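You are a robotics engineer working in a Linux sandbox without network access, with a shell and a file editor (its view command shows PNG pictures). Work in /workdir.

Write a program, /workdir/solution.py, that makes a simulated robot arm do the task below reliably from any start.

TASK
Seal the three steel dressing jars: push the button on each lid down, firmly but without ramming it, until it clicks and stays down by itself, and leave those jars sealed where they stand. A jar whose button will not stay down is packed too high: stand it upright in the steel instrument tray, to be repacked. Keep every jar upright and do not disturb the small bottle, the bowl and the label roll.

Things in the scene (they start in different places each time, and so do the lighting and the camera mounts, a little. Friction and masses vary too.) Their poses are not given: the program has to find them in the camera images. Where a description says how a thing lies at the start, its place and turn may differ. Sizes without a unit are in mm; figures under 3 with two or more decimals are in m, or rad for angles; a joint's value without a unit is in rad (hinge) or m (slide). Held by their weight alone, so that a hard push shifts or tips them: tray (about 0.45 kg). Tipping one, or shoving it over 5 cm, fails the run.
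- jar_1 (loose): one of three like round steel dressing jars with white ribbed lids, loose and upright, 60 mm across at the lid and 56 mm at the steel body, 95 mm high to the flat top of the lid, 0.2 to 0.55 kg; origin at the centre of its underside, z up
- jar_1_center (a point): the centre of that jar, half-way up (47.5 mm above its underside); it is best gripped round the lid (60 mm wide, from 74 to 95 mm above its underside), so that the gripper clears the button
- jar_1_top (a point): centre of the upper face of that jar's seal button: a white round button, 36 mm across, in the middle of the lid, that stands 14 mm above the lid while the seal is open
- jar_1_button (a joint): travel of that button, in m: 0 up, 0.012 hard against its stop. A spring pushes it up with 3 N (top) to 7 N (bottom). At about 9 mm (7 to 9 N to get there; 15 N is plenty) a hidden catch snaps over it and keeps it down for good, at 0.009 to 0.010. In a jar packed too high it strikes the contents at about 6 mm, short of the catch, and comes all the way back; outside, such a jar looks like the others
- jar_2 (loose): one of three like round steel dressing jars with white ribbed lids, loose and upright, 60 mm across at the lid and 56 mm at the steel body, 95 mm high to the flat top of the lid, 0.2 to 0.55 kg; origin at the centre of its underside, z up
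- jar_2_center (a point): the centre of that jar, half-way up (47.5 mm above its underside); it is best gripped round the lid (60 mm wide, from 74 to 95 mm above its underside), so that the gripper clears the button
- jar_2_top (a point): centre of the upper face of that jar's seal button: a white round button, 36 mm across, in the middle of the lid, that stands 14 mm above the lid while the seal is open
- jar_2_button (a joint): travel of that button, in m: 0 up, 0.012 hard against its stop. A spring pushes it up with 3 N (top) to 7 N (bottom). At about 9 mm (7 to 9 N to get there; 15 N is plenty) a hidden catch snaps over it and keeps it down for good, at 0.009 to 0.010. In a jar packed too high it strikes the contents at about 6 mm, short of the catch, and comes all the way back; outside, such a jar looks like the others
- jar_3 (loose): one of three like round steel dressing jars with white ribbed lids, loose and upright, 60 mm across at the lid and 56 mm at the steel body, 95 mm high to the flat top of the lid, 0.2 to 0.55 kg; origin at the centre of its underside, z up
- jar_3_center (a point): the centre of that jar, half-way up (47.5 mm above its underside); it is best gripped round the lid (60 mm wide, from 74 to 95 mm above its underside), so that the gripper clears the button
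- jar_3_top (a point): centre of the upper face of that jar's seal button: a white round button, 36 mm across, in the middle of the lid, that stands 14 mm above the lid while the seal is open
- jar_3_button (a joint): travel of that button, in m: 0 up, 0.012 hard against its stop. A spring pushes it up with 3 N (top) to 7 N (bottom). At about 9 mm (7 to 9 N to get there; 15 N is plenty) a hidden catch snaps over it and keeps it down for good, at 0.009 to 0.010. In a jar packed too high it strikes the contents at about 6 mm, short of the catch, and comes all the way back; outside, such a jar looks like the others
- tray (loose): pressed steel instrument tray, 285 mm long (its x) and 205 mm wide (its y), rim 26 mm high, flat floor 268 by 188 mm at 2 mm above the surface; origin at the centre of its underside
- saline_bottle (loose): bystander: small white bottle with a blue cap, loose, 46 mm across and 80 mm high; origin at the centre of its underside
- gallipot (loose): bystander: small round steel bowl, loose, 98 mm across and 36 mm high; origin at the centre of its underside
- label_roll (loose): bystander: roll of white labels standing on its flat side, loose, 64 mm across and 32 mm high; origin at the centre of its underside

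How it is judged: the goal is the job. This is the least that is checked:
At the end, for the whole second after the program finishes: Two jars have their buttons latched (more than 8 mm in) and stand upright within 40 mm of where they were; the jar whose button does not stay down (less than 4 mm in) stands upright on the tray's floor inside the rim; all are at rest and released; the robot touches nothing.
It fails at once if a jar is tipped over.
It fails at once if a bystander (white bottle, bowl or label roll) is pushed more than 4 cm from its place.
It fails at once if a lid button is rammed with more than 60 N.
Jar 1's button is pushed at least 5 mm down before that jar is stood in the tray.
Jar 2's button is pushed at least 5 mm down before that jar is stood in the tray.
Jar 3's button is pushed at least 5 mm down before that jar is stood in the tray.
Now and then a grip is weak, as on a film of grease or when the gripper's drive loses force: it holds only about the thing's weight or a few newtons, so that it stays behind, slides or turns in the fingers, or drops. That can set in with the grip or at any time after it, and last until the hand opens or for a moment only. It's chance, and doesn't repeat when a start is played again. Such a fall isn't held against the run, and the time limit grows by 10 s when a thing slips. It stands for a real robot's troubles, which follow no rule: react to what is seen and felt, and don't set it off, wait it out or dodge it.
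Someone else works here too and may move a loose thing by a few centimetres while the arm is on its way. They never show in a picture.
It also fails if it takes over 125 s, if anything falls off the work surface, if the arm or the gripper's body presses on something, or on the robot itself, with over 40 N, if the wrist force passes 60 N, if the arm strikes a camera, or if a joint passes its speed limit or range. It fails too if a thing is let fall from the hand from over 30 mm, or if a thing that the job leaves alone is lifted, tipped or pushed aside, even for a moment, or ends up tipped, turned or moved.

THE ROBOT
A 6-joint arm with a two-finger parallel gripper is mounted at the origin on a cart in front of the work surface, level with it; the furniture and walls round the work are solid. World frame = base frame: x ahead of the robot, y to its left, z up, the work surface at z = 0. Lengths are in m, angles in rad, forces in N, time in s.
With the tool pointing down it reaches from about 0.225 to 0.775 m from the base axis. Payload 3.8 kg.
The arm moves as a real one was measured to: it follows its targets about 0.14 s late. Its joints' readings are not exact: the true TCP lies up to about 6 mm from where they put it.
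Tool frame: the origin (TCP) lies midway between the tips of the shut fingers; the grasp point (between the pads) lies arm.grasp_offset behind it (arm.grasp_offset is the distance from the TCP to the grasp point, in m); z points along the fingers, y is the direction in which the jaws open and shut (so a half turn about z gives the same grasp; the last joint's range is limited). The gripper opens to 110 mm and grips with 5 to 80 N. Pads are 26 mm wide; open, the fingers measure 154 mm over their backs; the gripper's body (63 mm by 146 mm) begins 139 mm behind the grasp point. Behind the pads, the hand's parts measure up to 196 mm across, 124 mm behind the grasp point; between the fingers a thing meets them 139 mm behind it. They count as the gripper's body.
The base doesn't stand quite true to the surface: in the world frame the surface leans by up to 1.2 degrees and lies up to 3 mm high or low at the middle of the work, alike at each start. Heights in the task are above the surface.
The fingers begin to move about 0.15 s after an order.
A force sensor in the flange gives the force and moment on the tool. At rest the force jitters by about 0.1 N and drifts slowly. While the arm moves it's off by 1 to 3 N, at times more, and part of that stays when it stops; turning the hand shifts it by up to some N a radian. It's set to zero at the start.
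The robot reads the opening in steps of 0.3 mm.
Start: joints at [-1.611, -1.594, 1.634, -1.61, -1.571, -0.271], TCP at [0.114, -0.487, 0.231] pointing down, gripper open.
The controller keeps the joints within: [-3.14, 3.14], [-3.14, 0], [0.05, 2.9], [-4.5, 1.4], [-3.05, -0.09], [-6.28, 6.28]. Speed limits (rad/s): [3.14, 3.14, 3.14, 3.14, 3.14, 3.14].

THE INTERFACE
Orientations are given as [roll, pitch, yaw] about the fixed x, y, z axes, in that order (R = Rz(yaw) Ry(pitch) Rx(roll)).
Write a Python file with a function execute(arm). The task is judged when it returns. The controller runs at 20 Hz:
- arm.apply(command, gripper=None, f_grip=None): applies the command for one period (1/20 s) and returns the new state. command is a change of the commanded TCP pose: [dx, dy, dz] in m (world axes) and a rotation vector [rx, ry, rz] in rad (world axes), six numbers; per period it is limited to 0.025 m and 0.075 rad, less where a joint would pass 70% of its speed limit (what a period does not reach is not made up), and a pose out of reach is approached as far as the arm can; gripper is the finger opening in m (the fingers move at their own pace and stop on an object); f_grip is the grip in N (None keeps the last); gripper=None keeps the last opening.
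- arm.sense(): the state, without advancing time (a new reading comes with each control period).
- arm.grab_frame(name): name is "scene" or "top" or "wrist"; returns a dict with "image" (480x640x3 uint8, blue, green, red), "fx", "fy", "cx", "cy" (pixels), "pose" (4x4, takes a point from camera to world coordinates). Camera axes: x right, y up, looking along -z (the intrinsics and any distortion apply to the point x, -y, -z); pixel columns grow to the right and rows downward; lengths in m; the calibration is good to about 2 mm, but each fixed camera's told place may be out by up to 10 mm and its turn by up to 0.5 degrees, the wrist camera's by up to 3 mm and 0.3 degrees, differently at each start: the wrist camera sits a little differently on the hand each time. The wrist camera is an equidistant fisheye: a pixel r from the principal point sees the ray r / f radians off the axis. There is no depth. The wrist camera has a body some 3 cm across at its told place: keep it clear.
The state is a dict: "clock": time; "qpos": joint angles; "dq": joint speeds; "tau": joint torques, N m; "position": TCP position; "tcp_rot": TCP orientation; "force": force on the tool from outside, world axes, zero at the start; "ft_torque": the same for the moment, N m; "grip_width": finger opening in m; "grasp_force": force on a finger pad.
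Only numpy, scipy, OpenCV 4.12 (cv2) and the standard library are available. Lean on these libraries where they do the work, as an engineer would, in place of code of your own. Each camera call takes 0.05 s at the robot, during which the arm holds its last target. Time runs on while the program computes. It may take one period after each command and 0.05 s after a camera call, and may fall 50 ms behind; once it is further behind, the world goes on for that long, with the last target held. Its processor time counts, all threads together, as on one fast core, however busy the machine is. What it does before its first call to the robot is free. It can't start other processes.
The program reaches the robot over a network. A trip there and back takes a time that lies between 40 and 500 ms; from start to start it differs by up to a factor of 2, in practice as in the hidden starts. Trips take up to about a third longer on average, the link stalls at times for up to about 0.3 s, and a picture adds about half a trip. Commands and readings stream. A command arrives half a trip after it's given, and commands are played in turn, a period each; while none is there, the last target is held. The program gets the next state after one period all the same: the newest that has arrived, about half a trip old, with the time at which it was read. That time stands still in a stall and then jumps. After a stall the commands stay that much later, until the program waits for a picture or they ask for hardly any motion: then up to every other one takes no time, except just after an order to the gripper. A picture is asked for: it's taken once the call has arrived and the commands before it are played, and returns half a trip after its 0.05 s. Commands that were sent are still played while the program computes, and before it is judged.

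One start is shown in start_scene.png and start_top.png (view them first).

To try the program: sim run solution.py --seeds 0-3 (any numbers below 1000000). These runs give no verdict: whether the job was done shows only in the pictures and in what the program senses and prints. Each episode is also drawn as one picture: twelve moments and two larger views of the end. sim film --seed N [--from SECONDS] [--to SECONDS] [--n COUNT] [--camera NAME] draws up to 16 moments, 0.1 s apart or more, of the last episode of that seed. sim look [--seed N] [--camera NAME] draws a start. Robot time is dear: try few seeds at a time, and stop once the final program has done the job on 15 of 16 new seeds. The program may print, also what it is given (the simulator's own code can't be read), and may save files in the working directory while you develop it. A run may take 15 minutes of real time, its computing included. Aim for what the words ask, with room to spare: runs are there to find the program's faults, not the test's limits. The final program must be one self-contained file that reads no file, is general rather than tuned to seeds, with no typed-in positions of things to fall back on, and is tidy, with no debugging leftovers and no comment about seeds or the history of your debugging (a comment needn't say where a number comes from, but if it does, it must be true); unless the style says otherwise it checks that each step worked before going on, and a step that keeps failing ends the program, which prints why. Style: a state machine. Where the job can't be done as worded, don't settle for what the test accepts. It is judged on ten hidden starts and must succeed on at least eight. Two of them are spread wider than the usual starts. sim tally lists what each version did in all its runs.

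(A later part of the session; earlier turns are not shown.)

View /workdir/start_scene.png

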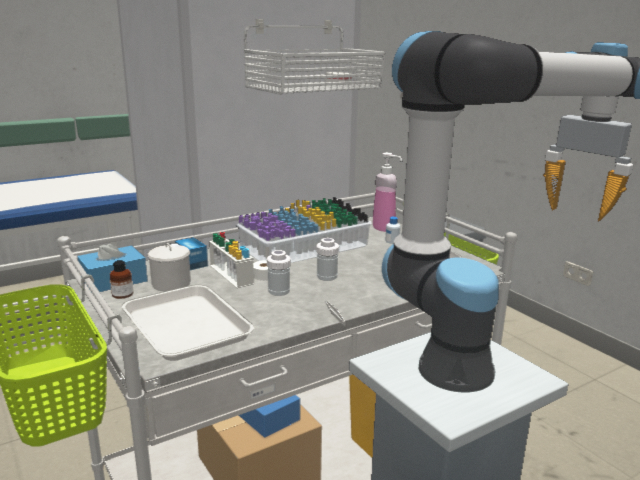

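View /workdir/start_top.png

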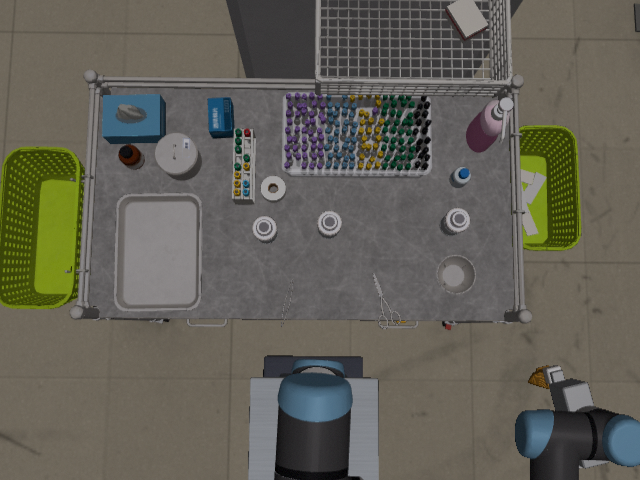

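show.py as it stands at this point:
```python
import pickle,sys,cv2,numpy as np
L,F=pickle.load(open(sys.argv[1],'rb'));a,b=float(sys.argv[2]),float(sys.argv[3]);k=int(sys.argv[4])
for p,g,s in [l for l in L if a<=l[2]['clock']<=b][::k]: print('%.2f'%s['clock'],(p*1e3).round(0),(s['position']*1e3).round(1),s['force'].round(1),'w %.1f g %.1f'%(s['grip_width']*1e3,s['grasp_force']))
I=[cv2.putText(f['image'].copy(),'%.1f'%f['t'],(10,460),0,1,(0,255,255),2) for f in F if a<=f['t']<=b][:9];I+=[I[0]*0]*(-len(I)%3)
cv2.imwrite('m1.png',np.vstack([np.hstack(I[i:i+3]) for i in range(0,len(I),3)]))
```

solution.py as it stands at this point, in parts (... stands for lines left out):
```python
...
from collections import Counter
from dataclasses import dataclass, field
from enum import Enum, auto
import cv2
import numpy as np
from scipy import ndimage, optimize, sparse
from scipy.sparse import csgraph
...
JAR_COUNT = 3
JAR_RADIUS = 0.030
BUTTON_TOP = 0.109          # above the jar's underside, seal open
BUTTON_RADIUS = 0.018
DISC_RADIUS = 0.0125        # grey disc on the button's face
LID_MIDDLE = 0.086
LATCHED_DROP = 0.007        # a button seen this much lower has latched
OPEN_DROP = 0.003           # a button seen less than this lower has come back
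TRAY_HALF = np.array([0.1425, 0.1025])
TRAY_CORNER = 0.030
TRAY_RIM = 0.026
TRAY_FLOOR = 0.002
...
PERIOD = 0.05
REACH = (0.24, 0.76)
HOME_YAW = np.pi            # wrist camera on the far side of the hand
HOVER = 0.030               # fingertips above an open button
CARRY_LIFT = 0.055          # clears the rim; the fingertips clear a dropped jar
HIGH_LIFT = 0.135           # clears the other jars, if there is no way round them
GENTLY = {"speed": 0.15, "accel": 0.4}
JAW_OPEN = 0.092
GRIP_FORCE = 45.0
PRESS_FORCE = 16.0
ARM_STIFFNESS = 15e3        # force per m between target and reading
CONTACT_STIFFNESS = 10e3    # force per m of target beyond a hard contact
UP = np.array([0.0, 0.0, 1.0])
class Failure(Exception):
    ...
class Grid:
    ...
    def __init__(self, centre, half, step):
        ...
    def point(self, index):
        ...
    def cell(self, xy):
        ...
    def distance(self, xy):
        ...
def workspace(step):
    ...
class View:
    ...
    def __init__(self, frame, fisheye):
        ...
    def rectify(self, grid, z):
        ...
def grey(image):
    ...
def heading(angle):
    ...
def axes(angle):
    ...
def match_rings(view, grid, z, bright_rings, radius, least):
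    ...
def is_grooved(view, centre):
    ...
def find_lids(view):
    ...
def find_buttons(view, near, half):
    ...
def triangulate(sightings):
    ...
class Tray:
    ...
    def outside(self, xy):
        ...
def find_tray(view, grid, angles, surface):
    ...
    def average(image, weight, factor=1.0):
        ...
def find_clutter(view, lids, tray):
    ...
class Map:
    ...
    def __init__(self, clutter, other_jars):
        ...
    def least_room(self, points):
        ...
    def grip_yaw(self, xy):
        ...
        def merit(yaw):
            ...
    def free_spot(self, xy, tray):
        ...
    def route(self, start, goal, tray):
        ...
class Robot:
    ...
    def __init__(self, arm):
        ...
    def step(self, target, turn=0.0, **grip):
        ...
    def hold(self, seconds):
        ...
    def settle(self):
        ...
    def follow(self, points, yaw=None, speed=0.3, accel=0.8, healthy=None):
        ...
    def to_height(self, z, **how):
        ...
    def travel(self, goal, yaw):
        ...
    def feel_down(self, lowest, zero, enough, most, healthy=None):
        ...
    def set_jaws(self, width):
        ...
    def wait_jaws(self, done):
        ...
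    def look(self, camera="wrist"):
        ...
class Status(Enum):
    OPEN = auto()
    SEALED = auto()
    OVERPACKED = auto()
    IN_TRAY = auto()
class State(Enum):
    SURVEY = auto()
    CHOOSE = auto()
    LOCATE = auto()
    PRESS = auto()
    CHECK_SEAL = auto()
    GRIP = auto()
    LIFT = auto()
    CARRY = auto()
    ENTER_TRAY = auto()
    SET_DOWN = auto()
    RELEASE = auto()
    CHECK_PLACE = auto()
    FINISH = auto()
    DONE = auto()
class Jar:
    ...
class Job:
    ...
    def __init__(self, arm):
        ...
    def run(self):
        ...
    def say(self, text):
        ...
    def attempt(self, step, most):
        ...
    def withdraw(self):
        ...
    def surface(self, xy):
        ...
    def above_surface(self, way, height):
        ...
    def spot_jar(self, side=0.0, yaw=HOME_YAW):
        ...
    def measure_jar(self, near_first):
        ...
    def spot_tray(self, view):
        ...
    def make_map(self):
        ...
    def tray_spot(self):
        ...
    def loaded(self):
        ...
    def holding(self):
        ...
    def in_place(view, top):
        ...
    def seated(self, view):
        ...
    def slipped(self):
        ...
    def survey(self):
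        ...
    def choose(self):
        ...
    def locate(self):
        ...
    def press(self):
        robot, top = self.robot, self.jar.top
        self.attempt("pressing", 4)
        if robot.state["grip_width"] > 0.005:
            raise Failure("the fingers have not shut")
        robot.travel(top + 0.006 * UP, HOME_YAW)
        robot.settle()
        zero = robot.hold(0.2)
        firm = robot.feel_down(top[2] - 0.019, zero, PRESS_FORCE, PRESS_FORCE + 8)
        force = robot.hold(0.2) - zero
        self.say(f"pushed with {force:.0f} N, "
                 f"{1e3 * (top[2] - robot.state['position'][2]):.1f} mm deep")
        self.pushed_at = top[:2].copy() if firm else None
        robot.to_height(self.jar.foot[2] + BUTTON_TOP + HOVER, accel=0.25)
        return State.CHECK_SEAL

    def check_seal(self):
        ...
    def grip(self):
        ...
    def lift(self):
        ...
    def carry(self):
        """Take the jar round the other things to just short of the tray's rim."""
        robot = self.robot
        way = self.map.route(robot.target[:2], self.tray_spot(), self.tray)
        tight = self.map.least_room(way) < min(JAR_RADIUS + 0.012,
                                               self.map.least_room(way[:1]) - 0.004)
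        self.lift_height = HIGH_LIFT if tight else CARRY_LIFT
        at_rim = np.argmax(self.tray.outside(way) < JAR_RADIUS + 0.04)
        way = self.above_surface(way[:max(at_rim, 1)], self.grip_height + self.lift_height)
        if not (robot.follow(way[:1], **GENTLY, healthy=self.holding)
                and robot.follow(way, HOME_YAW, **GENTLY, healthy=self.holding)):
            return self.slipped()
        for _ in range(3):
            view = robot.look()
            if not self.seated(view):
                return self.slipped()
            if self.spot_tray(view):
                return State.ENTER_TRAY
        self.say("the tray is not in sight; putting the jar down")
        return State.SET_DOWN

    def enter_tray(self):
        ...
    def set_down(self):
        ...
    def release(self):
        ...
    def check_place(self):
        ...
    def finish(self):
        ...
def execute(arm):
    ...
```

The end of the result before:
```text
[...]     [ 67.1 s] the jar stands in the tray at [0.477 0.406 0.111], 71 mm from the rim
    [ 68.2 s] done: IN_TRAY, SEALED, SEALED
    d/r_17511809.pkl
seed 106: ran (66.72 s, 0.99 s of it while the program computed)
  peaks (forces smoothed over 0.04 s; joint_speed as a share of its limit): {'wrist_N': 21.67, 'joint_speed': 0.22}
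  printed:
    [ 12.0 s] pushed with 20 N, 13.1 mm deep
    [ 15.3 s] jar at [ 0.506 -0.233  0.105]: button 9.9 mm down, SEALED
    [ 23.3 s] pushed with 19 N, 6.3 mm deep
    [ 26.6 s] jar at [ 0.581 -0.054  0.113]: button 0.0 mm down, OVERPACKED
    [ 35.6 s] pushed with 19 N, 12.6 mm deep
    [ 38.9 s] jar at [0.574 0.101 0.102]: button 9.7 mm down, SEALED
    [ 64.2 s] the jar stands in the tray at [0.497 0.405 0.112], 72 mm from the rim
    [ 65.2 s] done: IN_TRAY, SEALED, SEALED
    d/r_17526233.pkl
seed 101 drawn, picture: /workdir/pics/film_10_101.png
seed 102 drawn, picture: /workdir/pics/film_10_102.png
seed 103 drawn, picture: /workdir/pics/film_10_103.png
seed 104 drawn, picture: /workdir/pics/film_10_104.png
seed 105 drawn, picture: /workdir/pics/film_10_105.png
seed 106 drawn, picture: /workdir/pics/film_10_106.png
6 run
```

```bash
cd /workdir; cat > t3.py <<'E'
import pickle,glob
from solution import *
s,F=pickle.load(open(glob.glob('d/p0_*')[0],'rb'));T=[]
for p in sorted(glob.glob('looks/*')):
    v=View(dict(F['top'],image=cv2.imread(p)),False)
    l=find_lids(v);tr=find_tray(v,workspace(.004),np.radians(np.arange(-10,10,4)),0.);c=find_clutter(v,l,tr)
    g=workspace(.003);im=v.rectify(g,.09);o=[]
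    for k,q in enumerate(l):
        m=Map(c,[x[:2] for x in l if x is not q]);w=m.route(q[:2],tr.centre,tr);y=m.grip_yaw(q[:2])
        tight=m.least_room(w)<min(.042,m.least_room(w[:1])-.004);col=(0,0,255) if tight else [(0,255,0),(255,255,0),(0,255,255)][k]
        f=q[:2]+np.outer([-1,1],np.arange(.046,.066,.002)).reshape(-1,1)*heading(y+np.pi/2)
        for a in zip(*g.cell(np.vstack([w,f]))): cv2.circle(im,(int(a[1]),int(a[0])),1,col,-1)
        o.append('%d/%d%s'%(m.least_room(w)*1e3,m.least_room(f)*1e3,'T'*int(tight)))
    print(p[6:9],*o,end=' | ');T.append(im[::-1,::-1])
cv2.imwrite('m1.png',np.vstack([np.hstack(T[i:i+4]) for i in range(0,40,4)]))
E
python3 t3.py
```

View /workdir/m1.png

View /workdir/pics/film_10_105.png

```text
100 48/81 108/102 48/72 | 101 96/96 61/54 61/42 | 102 132/132 72/66 54/59 | 103 63/43 60/59 80/43 | 104 54/53 66/80 66/38 | 105 97/103 59/42 67/30 | 106 48/72 48/54 53/37 | 107 55/112 54/43 108/108 | 108 42/42 96/72 59/54 | 109 75/61 94/63 51/37 | 110 80/108 48/46 48/47 | 111 89/51 66/49 67/53 | 112 55/41 57/44 53/32 | 113 69/71 72/72 67/69 | 114 71/55 64/60 71/42 | 115 78/99 73/49 66/36 | 116 53/42 75/47 73/61 | 117 42/30 76/58 78/59 | 118 69/76 78/83 64/40 | 119 74/65 56/40 60/24 | 120 80/108 60/60 47/32 | 121 127/106 52/56 52/50 | 122 55/60 108/125 55/60 | 123 54/51 80/49 47/30 | 124 61/40 65/38 52/69 | 125 60/123 42/42 90/90 | 126 66/42 72/70 56/48 | 127 36/45T 89/45 69/40 | 128 78/70 73/44 74/44 | 129 98/115 42/42 42/36 | 130 114/83 74/78 58/66 | 131 51/54 102/119 40/45T | 132 64/72 54/60 59/54 | 133 73/40 63/43 51/30 | 134 73/73 75/51 56/48 | 135 54/61 66/72 53/42 | 136 60/32 66/32 51/51 | 137 65/77 78/78 60/62 | 138 57/42 72/75 74/72 | 139 96/114 57/42 49/42 |
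```

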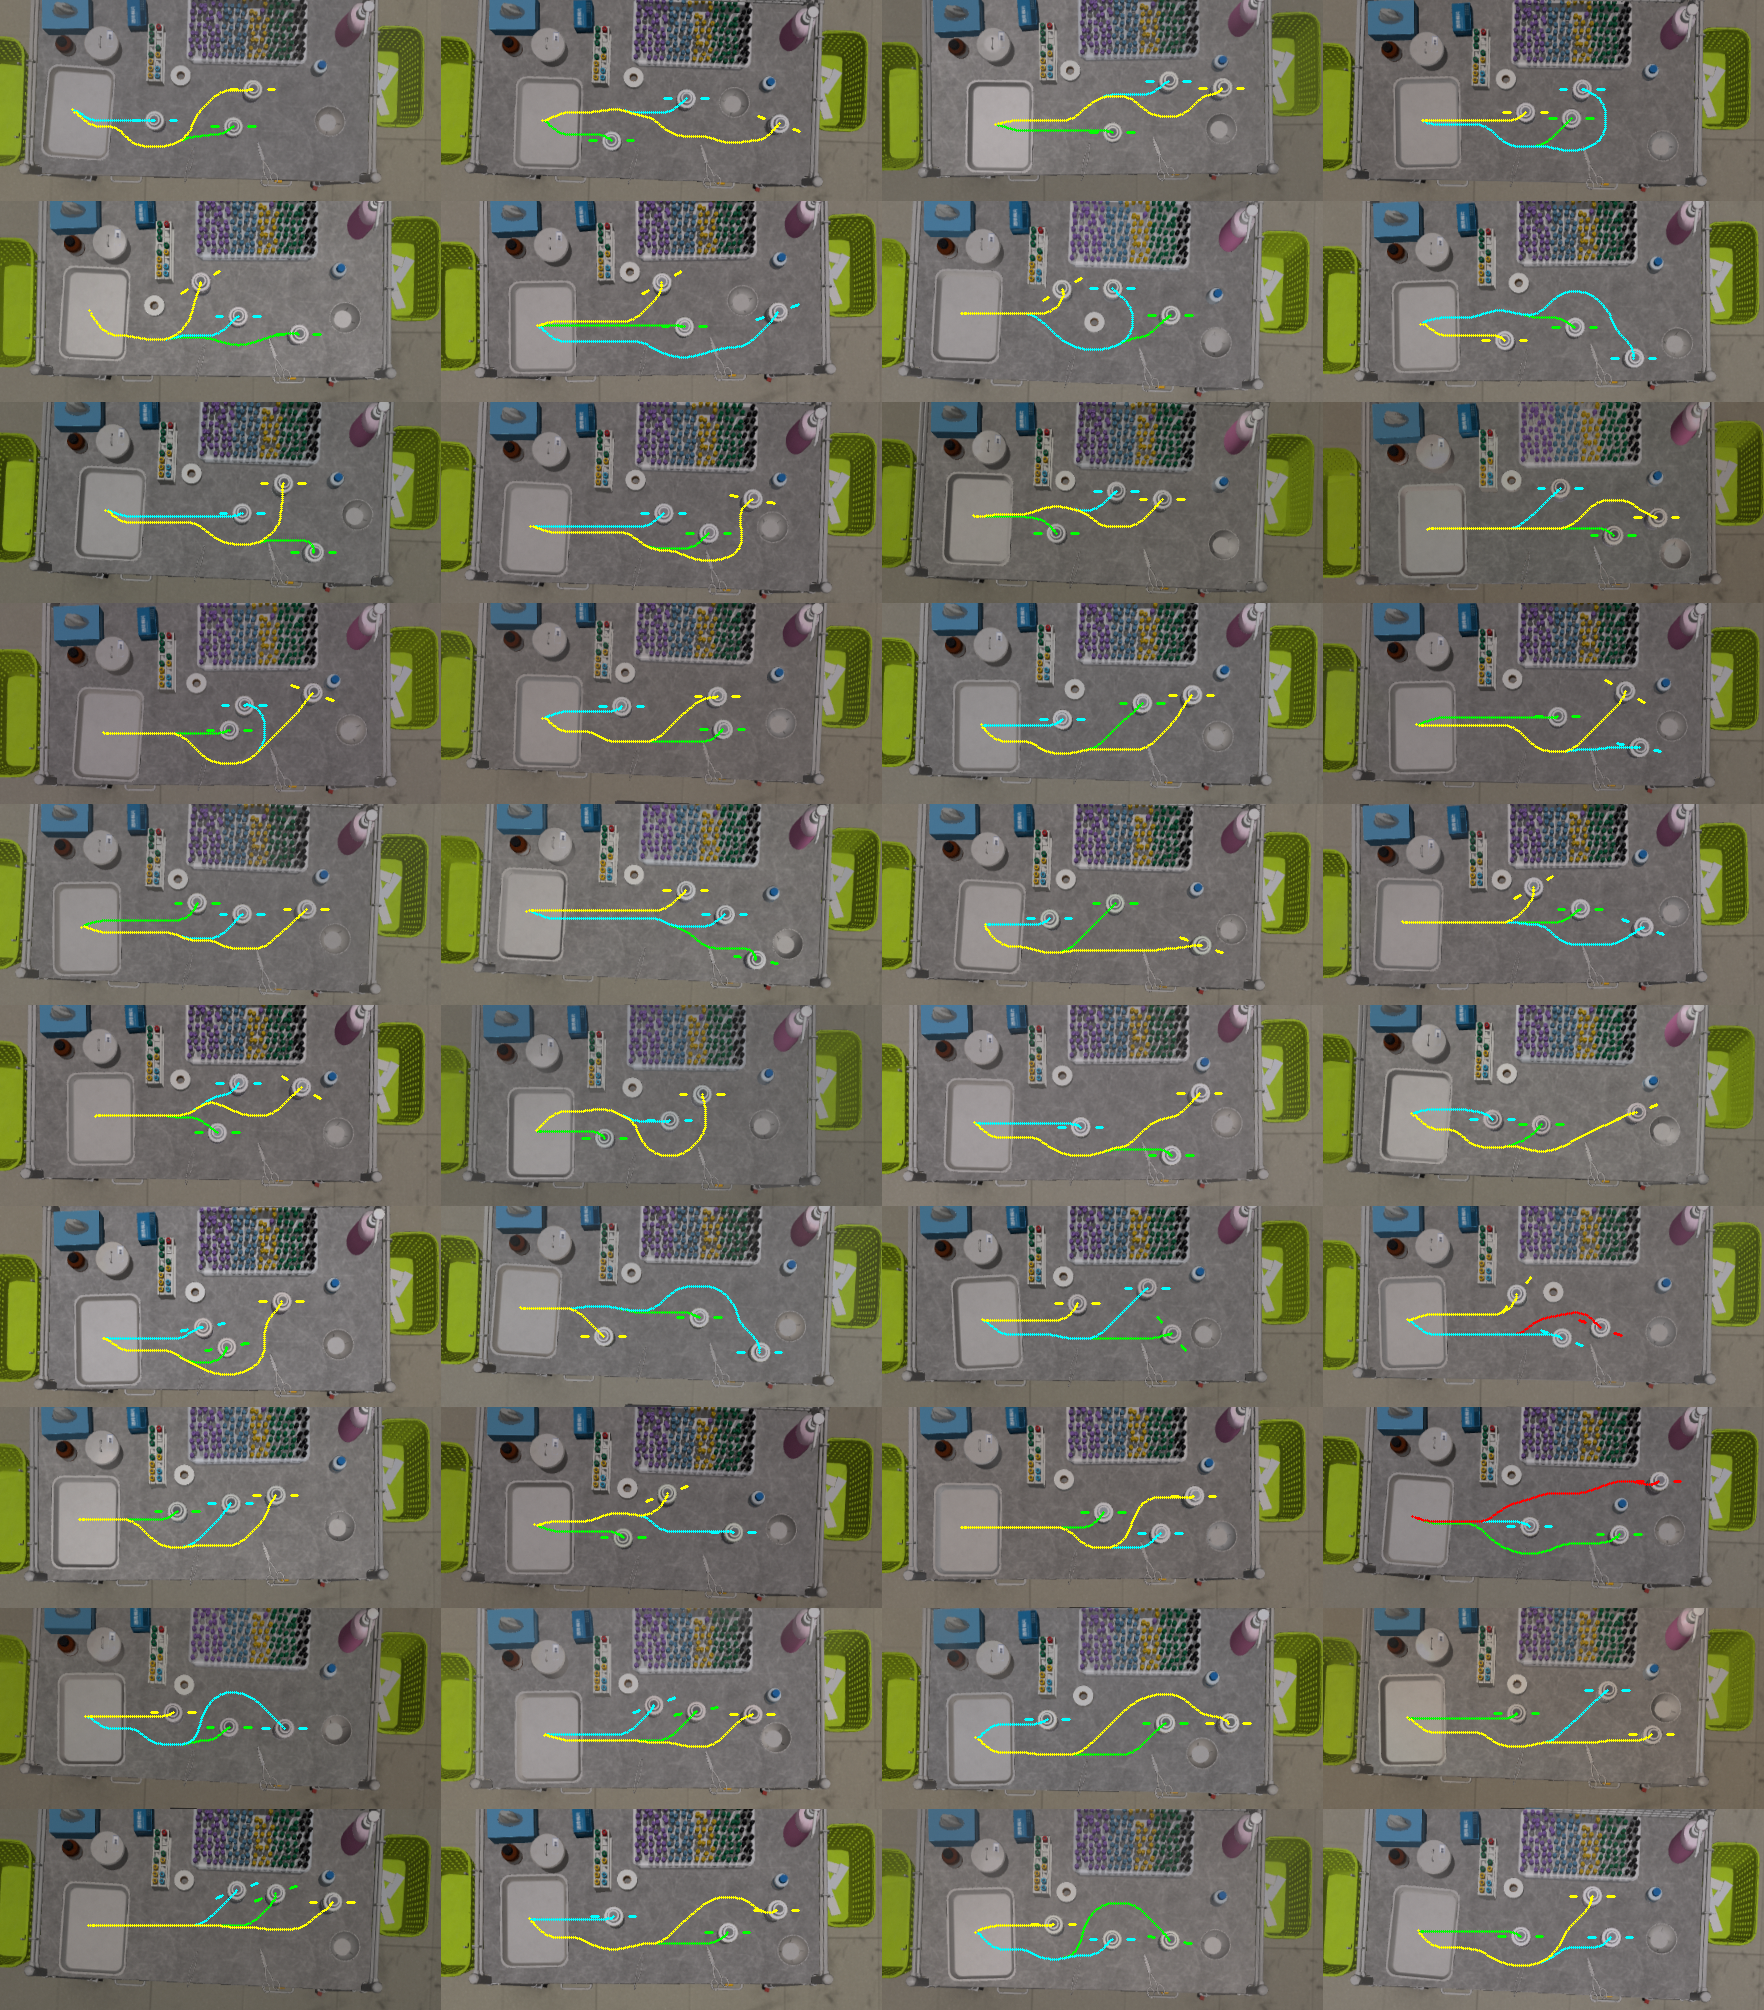

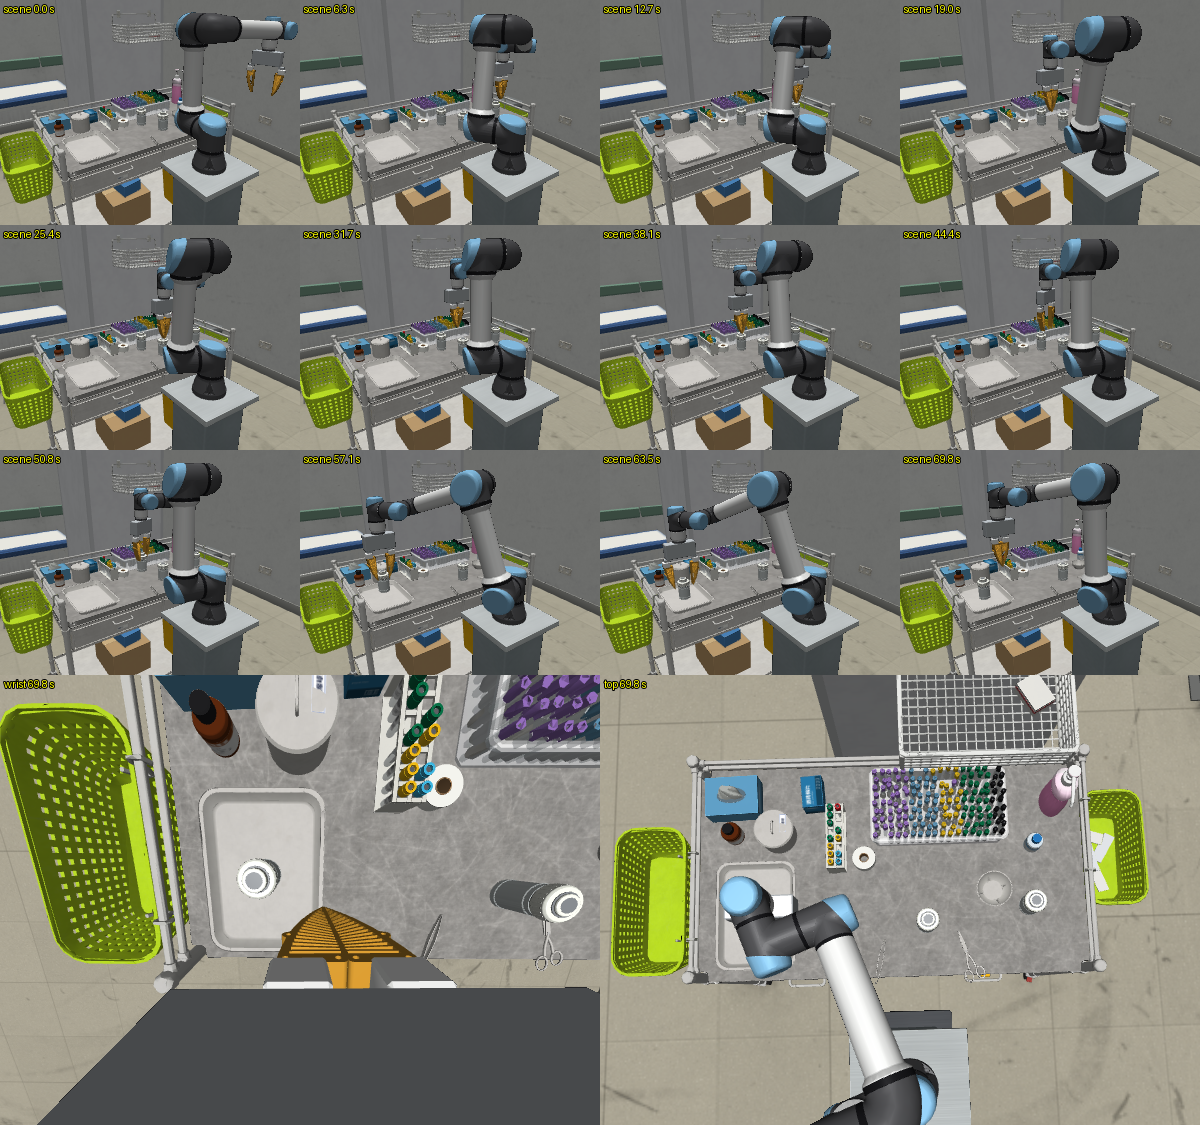

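```bash
cd /workdir; python3 - <<'E'
s=open('solution.py').read()
a='''            view = robot.look()
            if not self.seated(view):
                return self.slipped()
            if self.spot_tray(view):
'''
assert a in s
s=s.replace(a,'''            view = robot.look()
            tray_seen = self.spot_tray(view)
            if not self.seated(view):
                return self.slipped()
            if tray_seen:
''').replace("top + 0.006 * UP","top + 0.007 * UP")
open('solution.py','w').write(s)
w=open('wrap.txt').read().replace("    class P:","    n={}\n    class P:").replace("            r=arm.apply(*a,**k);","""            import sys
            fr=sys._getframe();names=[]
            while fr: names.append(fr.f_code.co_name);fr=fr.f_back
            for st in ('lift','carry','enter_tray'):
                if st in names: n[st]=n.get(st,0)+1
            if 'lift' in names and n['lift']==1: k=dict(gripper=.0615);n['re']=14;print('INJECT stay')
            if 'carry' in names and n['carry']==35: k=dict(gripper=.063);n['re']=4;print('INJECT drop')
            if 'enter_tray' in names and n['enter_tray']==3: k=dict(gripper=0.,f_grip=6.);print('INJECT weak')
            n['re']=n.get('re',0)-1
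            if n['re']==0: k=dict(gripper=0.)
            r=arm.apply(*a,**k);""").replace("n='d/r_","m='d/r_").replace("open(n,'wb'));print(n)","open(m,'wb'));print(m)")
open('inj.py','w').write(s+w)
E
sim run inj.py --seeds 109,131
```

```text
seed 109: ran (112.59 s, 1.2 s of it while the program computed)
  peaks (forces smoothed over 0.04 s; joint_speed as a share of its limit): {'wrist_N': 40.35, 'joint_speed': 0.25}
  printed:
    [ 10.6 s] pushed with 21 N, 6.8 mm deep
    [ 14.0 s] jar at [ 0.459 -0.15   0.114]: button 0.1 mm down, OVERPACKED
    [ 23.5 s] pushed with 19 N, 12.3 mm deep
    [ 26.9 s] jar at [ 0.515 -0.011  0.102]: button 9.7 mm down, SEALED
    [ 37.3 s] pushed with 17 N, 13.3 mm deep
    [ 40.8 s] jar at [ 0.567 -0.278  0.107]: button 9.9 mm down, SEALED
    INJECT stay
    [ 46.9 s] the jar is slipping; putting it down to grip it anew
    [ 51.9 s] the jar stands at [ 0.46  -0.153  0.114], not yet in the tray
    INJECT drop
    [ 60.4 s] the jar is slipping; putting it down to grip it anew
    [ 65.4 s] the jar stands at [ 0.408 -0.03   0.112], not yet in the tray
    INJECT weak
    [ 75.4 s] the jar is slipping; putting it down to grip it anew
    [ 88.8 s] the jar stands at [0.465 0.232 0.11 ], not yet in the tray
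    [110.1 s] the jar stands in the tray at [0.469 0.39  0.111], 70 mm from the rim
    [111.0 s] done: IN_TRAY, SEALED, SEALED
    d/r_18043654.pkl
seed 131: ran (72.58 s, 1.18 s of it while the program computed)
  peaks (forces smoothed over 0.04 s; joint_speed as a share of its limit): {'wrist_N': 26.2, 'joint_speed': 0.25}
  printed:
    [ 12.0 s] pushed with 20 N, 12.0 mm deep
    [ 15.4 s] jar at [ 0.44  -0.231  0.104]: button 9.8 mm down, SEALED
    [ 24.2 s] pushed with 21 N, 11.0 mm deep
    [ 27.6 s] jar at [0.456 0.046 0.1  ]: button 9.9 mm down, SEALED
    [ 36.4 s] pushed with 17 N, 6.1 mm deep
    [ 39.7 s] jar at [ 0.609 -0.346  0.116]: button 0.3 mm down, OVERPACKED
    INJECT stay
    [ 45.9 s] the jar is slipping; putting it down to grip it anew
    [ 50.8 s] the jar stands at [ 0.61  -0.345  0.116], not yet in the tray
    INJECT drop
    [ 59.2 s] the jar is slipping; putting it down to grip it anew
    [ 64.7 s] no consistent sight of the button; looking again
    [ 67.5 s] no consistent sight of the button; looking again
    [ 70.2 s] no consistent sight of the button; looking again
    [ 70.2 s] stopped in CHECK_PLACE: no upright jar is to be seen near [ 0.546 -0.234]
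    d/r_17955945.pkl
seed 109 drawn, picture: /workdir/pics/film_12_109.png
seed 131 drawn, picture: /workdir/pics/film_12_131.png
2 run
```

```bash
cd /workdir; python3 -c "
import pickle,numpy as np
L,F=pickle.load(open('d/r_18043654.pkl','rb'))
print([(round(s['clock'],1),round(s['force'][2])) for _,_,s in L if abs(s['force'][2])>25])"; python3 show.py d/r_18043654.pkl 45.5 49 3;  python3 show.py d/r_18043654.pkl 59.8 62 2; python3 show.py d/r_17955945.pkl 58 66 400
```

View /workdir/pics/film_12_131.png

```text
[(47.9, 30), (47.9, 34), (48.0, 38), (48.0, 39), (48.1, 39), (48.1, 40)]
45.82 [ 459. -150.   72.] [ 459.  -149.6   72. ] [-0.3 -1.3  2.9] w 56.6 g 45.0
45.96 [ 459. -150.   75.] [ 459.  -149.6   72. ] [-0.3 -1.   2.5] w 56.6 g 45.0
46.12 [ 459. -150.   83.] [ 459.  -149.6   72. ] [ 1.  -2.   0.3] w 56.6 g 45.0
46.26 [ 459. -150.   86.] [ 458.9 -149.5   73.4] [ 1.1 -1.2 -0.8] w 60.7 g 0.0
46.40 [ 459. -150.   86.] [ 459.  -149.6   79.1] [ 1.4 -2.  -0.8] w 61.6 g 0.0
47.00 [ 459. -150.   86.] [ 459.  -149.6   85.8] [ 0.9 -1.2 -0.6] w 55.9 g 45.0
47.17 [ 459. -150.   86.] [ 459.  -149.6   85.8] [ 1.  -1.4 -0.6] w 55.9 g 45.0
47.32 [ 459. -150.   86.] [ 459.  -149.6   85.8] [ 0.5 -1.2 -0.9] w 55.9 g 45.0
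47.46 [ 459. -150.   84.] [ 459.  -149.6   85.8] [ 1.1 -1.3 -0.7] w 55.9 g 45.0
47.62 [ 459. -150.   83.] [ 459.  -149.6   85.8] [ 0.1 -0.6  2.4] w 55.9 g 45.0
47.77 [ 459. -150.   82.] [ 459.5 -149.9   85.5] [-2.3  0.8 17.9] w 55.9 g 45.1
47.91 [ 459. -150.   82.] [ 460.2 -150.3   85.2] [-3.9  1.8 34.3] w 56.2 g 45.1
48.06 [ 459. -150.   82.] [ 460.5 -150.5   85.1] [-5.3  2.  39.4] w 56.2 g 45.1
48.21 [ 459. -150.   82.] [ 459.2 -149.7   83.1] [ 0.3 -1.8 -0.3] w 76.2 g 0.0
48.35 [ 459. -150.   82.] [ 459.  -149.6   82.5] [ 1.5 -1.7  0.3] w 91.3 g 0.0
48.52 [ 459. -150.   82.] [ 459.  -149.6   82.4] [ 1.5 -1.4  0.2] w 92.0 g 0.0
48.65 [ 459. -150.   82.] [ 459.  -149.6   82.4] [ 1.1 -1.7  0.3] w 92.0 g 0.0
48.82 [ 459. -150.   83.] [ 459.  -149.6   82.4] [ 1.4 -1.6  0.1] w 92.0 g 0.0
48.96 [ 459. -150.   98.] [ 459.  -149.6   82.4] [ 1.4 -1.7  0.4] w 92.0 g 0.0
59.80 [410. -74. 126.] [ 426.6 -121.6  126.2] [ 1.  -2.4 -3. ] w 56.6 g 45.0
59.90 [410. -60. 125.] [ 418.8 -109.2  126. ] [ 1.3 -3.  -3.6] w 56.6 g 45.0
59.99 [410. -45. 125.] [413.9 -96.8 125.8] [ 1.  -1.2 -4.5] w 56.6 g 45.0
60.10 [410. -30. 125.] [411.1 -81.3 125.5] [ 1.2 -2.5 -3.9] w 56.6 g 45.0
60.17 [410. -15. 125.] [410.4 -70.3 125.4] [ 2.2 -2.3 -5. ] w 56.6 g 45.0
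60.30 [410.  -0. 125.] [410.  -51.9 125.1] [ 0.8 -1.2 -4.1] w 56.6 g 45.0
60.39 [411.  14. 124.] [409.9 -38.3 124.9] [-0.8 -3.2 -2.7] w 58.8 g 1.7
60.50 [412.  22. 124.] [410.2 -22.4 124.9] [ 0.1 -1.   1. ] w 62.6 g 0.0
60.59 [412.  22. 124.] [410.3  -8.9 124.7] [ 0.4 -1.4 -0.2] w 45.8 g 0.0
60.68 [412.  22. 124.] [410.8   4.7 124.6] [ 0.1 -2.8 -1.3] w 12.3 g 0.0
60.79 [412.  22. 124.] [411.8  17.  124.4] [ 2.  -0.3 -0.2] w 1.3 g 0.0
60.88 [412.  22. 124.] [412.1  20.3 124.3] [ 1.2 -0.9  0.6] w 0.3 g 0.0
61.00 [412.  22. 124.] [412.1  21.5 124.3] [ 1.2 -1.9 -0. ] w 0.3 g 0.0
61.10 [412.  22. 124.] [412.2  21.7 124.3] [ 0.9 -2.1 -0.2] w 0.3 g 0.0
61.20 [412.  22. 124.] [412.2  21.7 124.3] [ 0.9 -2.3  0.1] w 0.3 g 0.0
61.29 [412.  22. 124.] [412.2  21.7 124.3] [ 1.  -2.1  0.1] w 0.3 g 0.0
61.40 [412.  22. 124.] [412.2  21.7 124.3] [ 1.1 -2.4  0.1] w 0.3 g 0.0
61.50 [412.  22. 124.] [412.2  21.7 124.3] [ 0.9 -2.2  0.1] w 0.3 g 0.0
61.60 [412.  22. 124.] [412.2  21.7 124.3] [ 1.  -2.   0.1] w 5.4 g 0.0
61.61 [412.  22. 124.] [412.2  21.7 124.3] [ 1.3 -1.9 -0.1] w 7.3 g 0.0
61.78 [412.  22. 124.] [412.2  21.7 124.3] [ 1.2 -2.1 -0. ] w 73.3 g 0.0
61.90 [412.  22. 124.] [412.2  21.7 124.3] [ 1.  -2.1  0.2] w 90.4 g 0.0
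61.99 [412.  22. 124.] [412.2  21.7 124.3] [ 1.1 -1.9  0.2] w 91.6 g 0.0
58.03 [ 610. -345.  197.] [ 609.6 -345.1  149.6] [ 1.2  1.5 -5.4] w 56.6 g 45.0
Traceback (most recent call last):
  File "/workdir/show.py", line 4, in <module>
    I=[cv2.putText(f['image'].copy(),'%.1f'%f['t'],(10,460),0,1,(0,255,255),2) for f in F if a<=f['t']<=b][:9];I+=[I[0]*0]*(-len(I)%3)
                                                                                                                   ~^^^
IndexError: list index out of range
```

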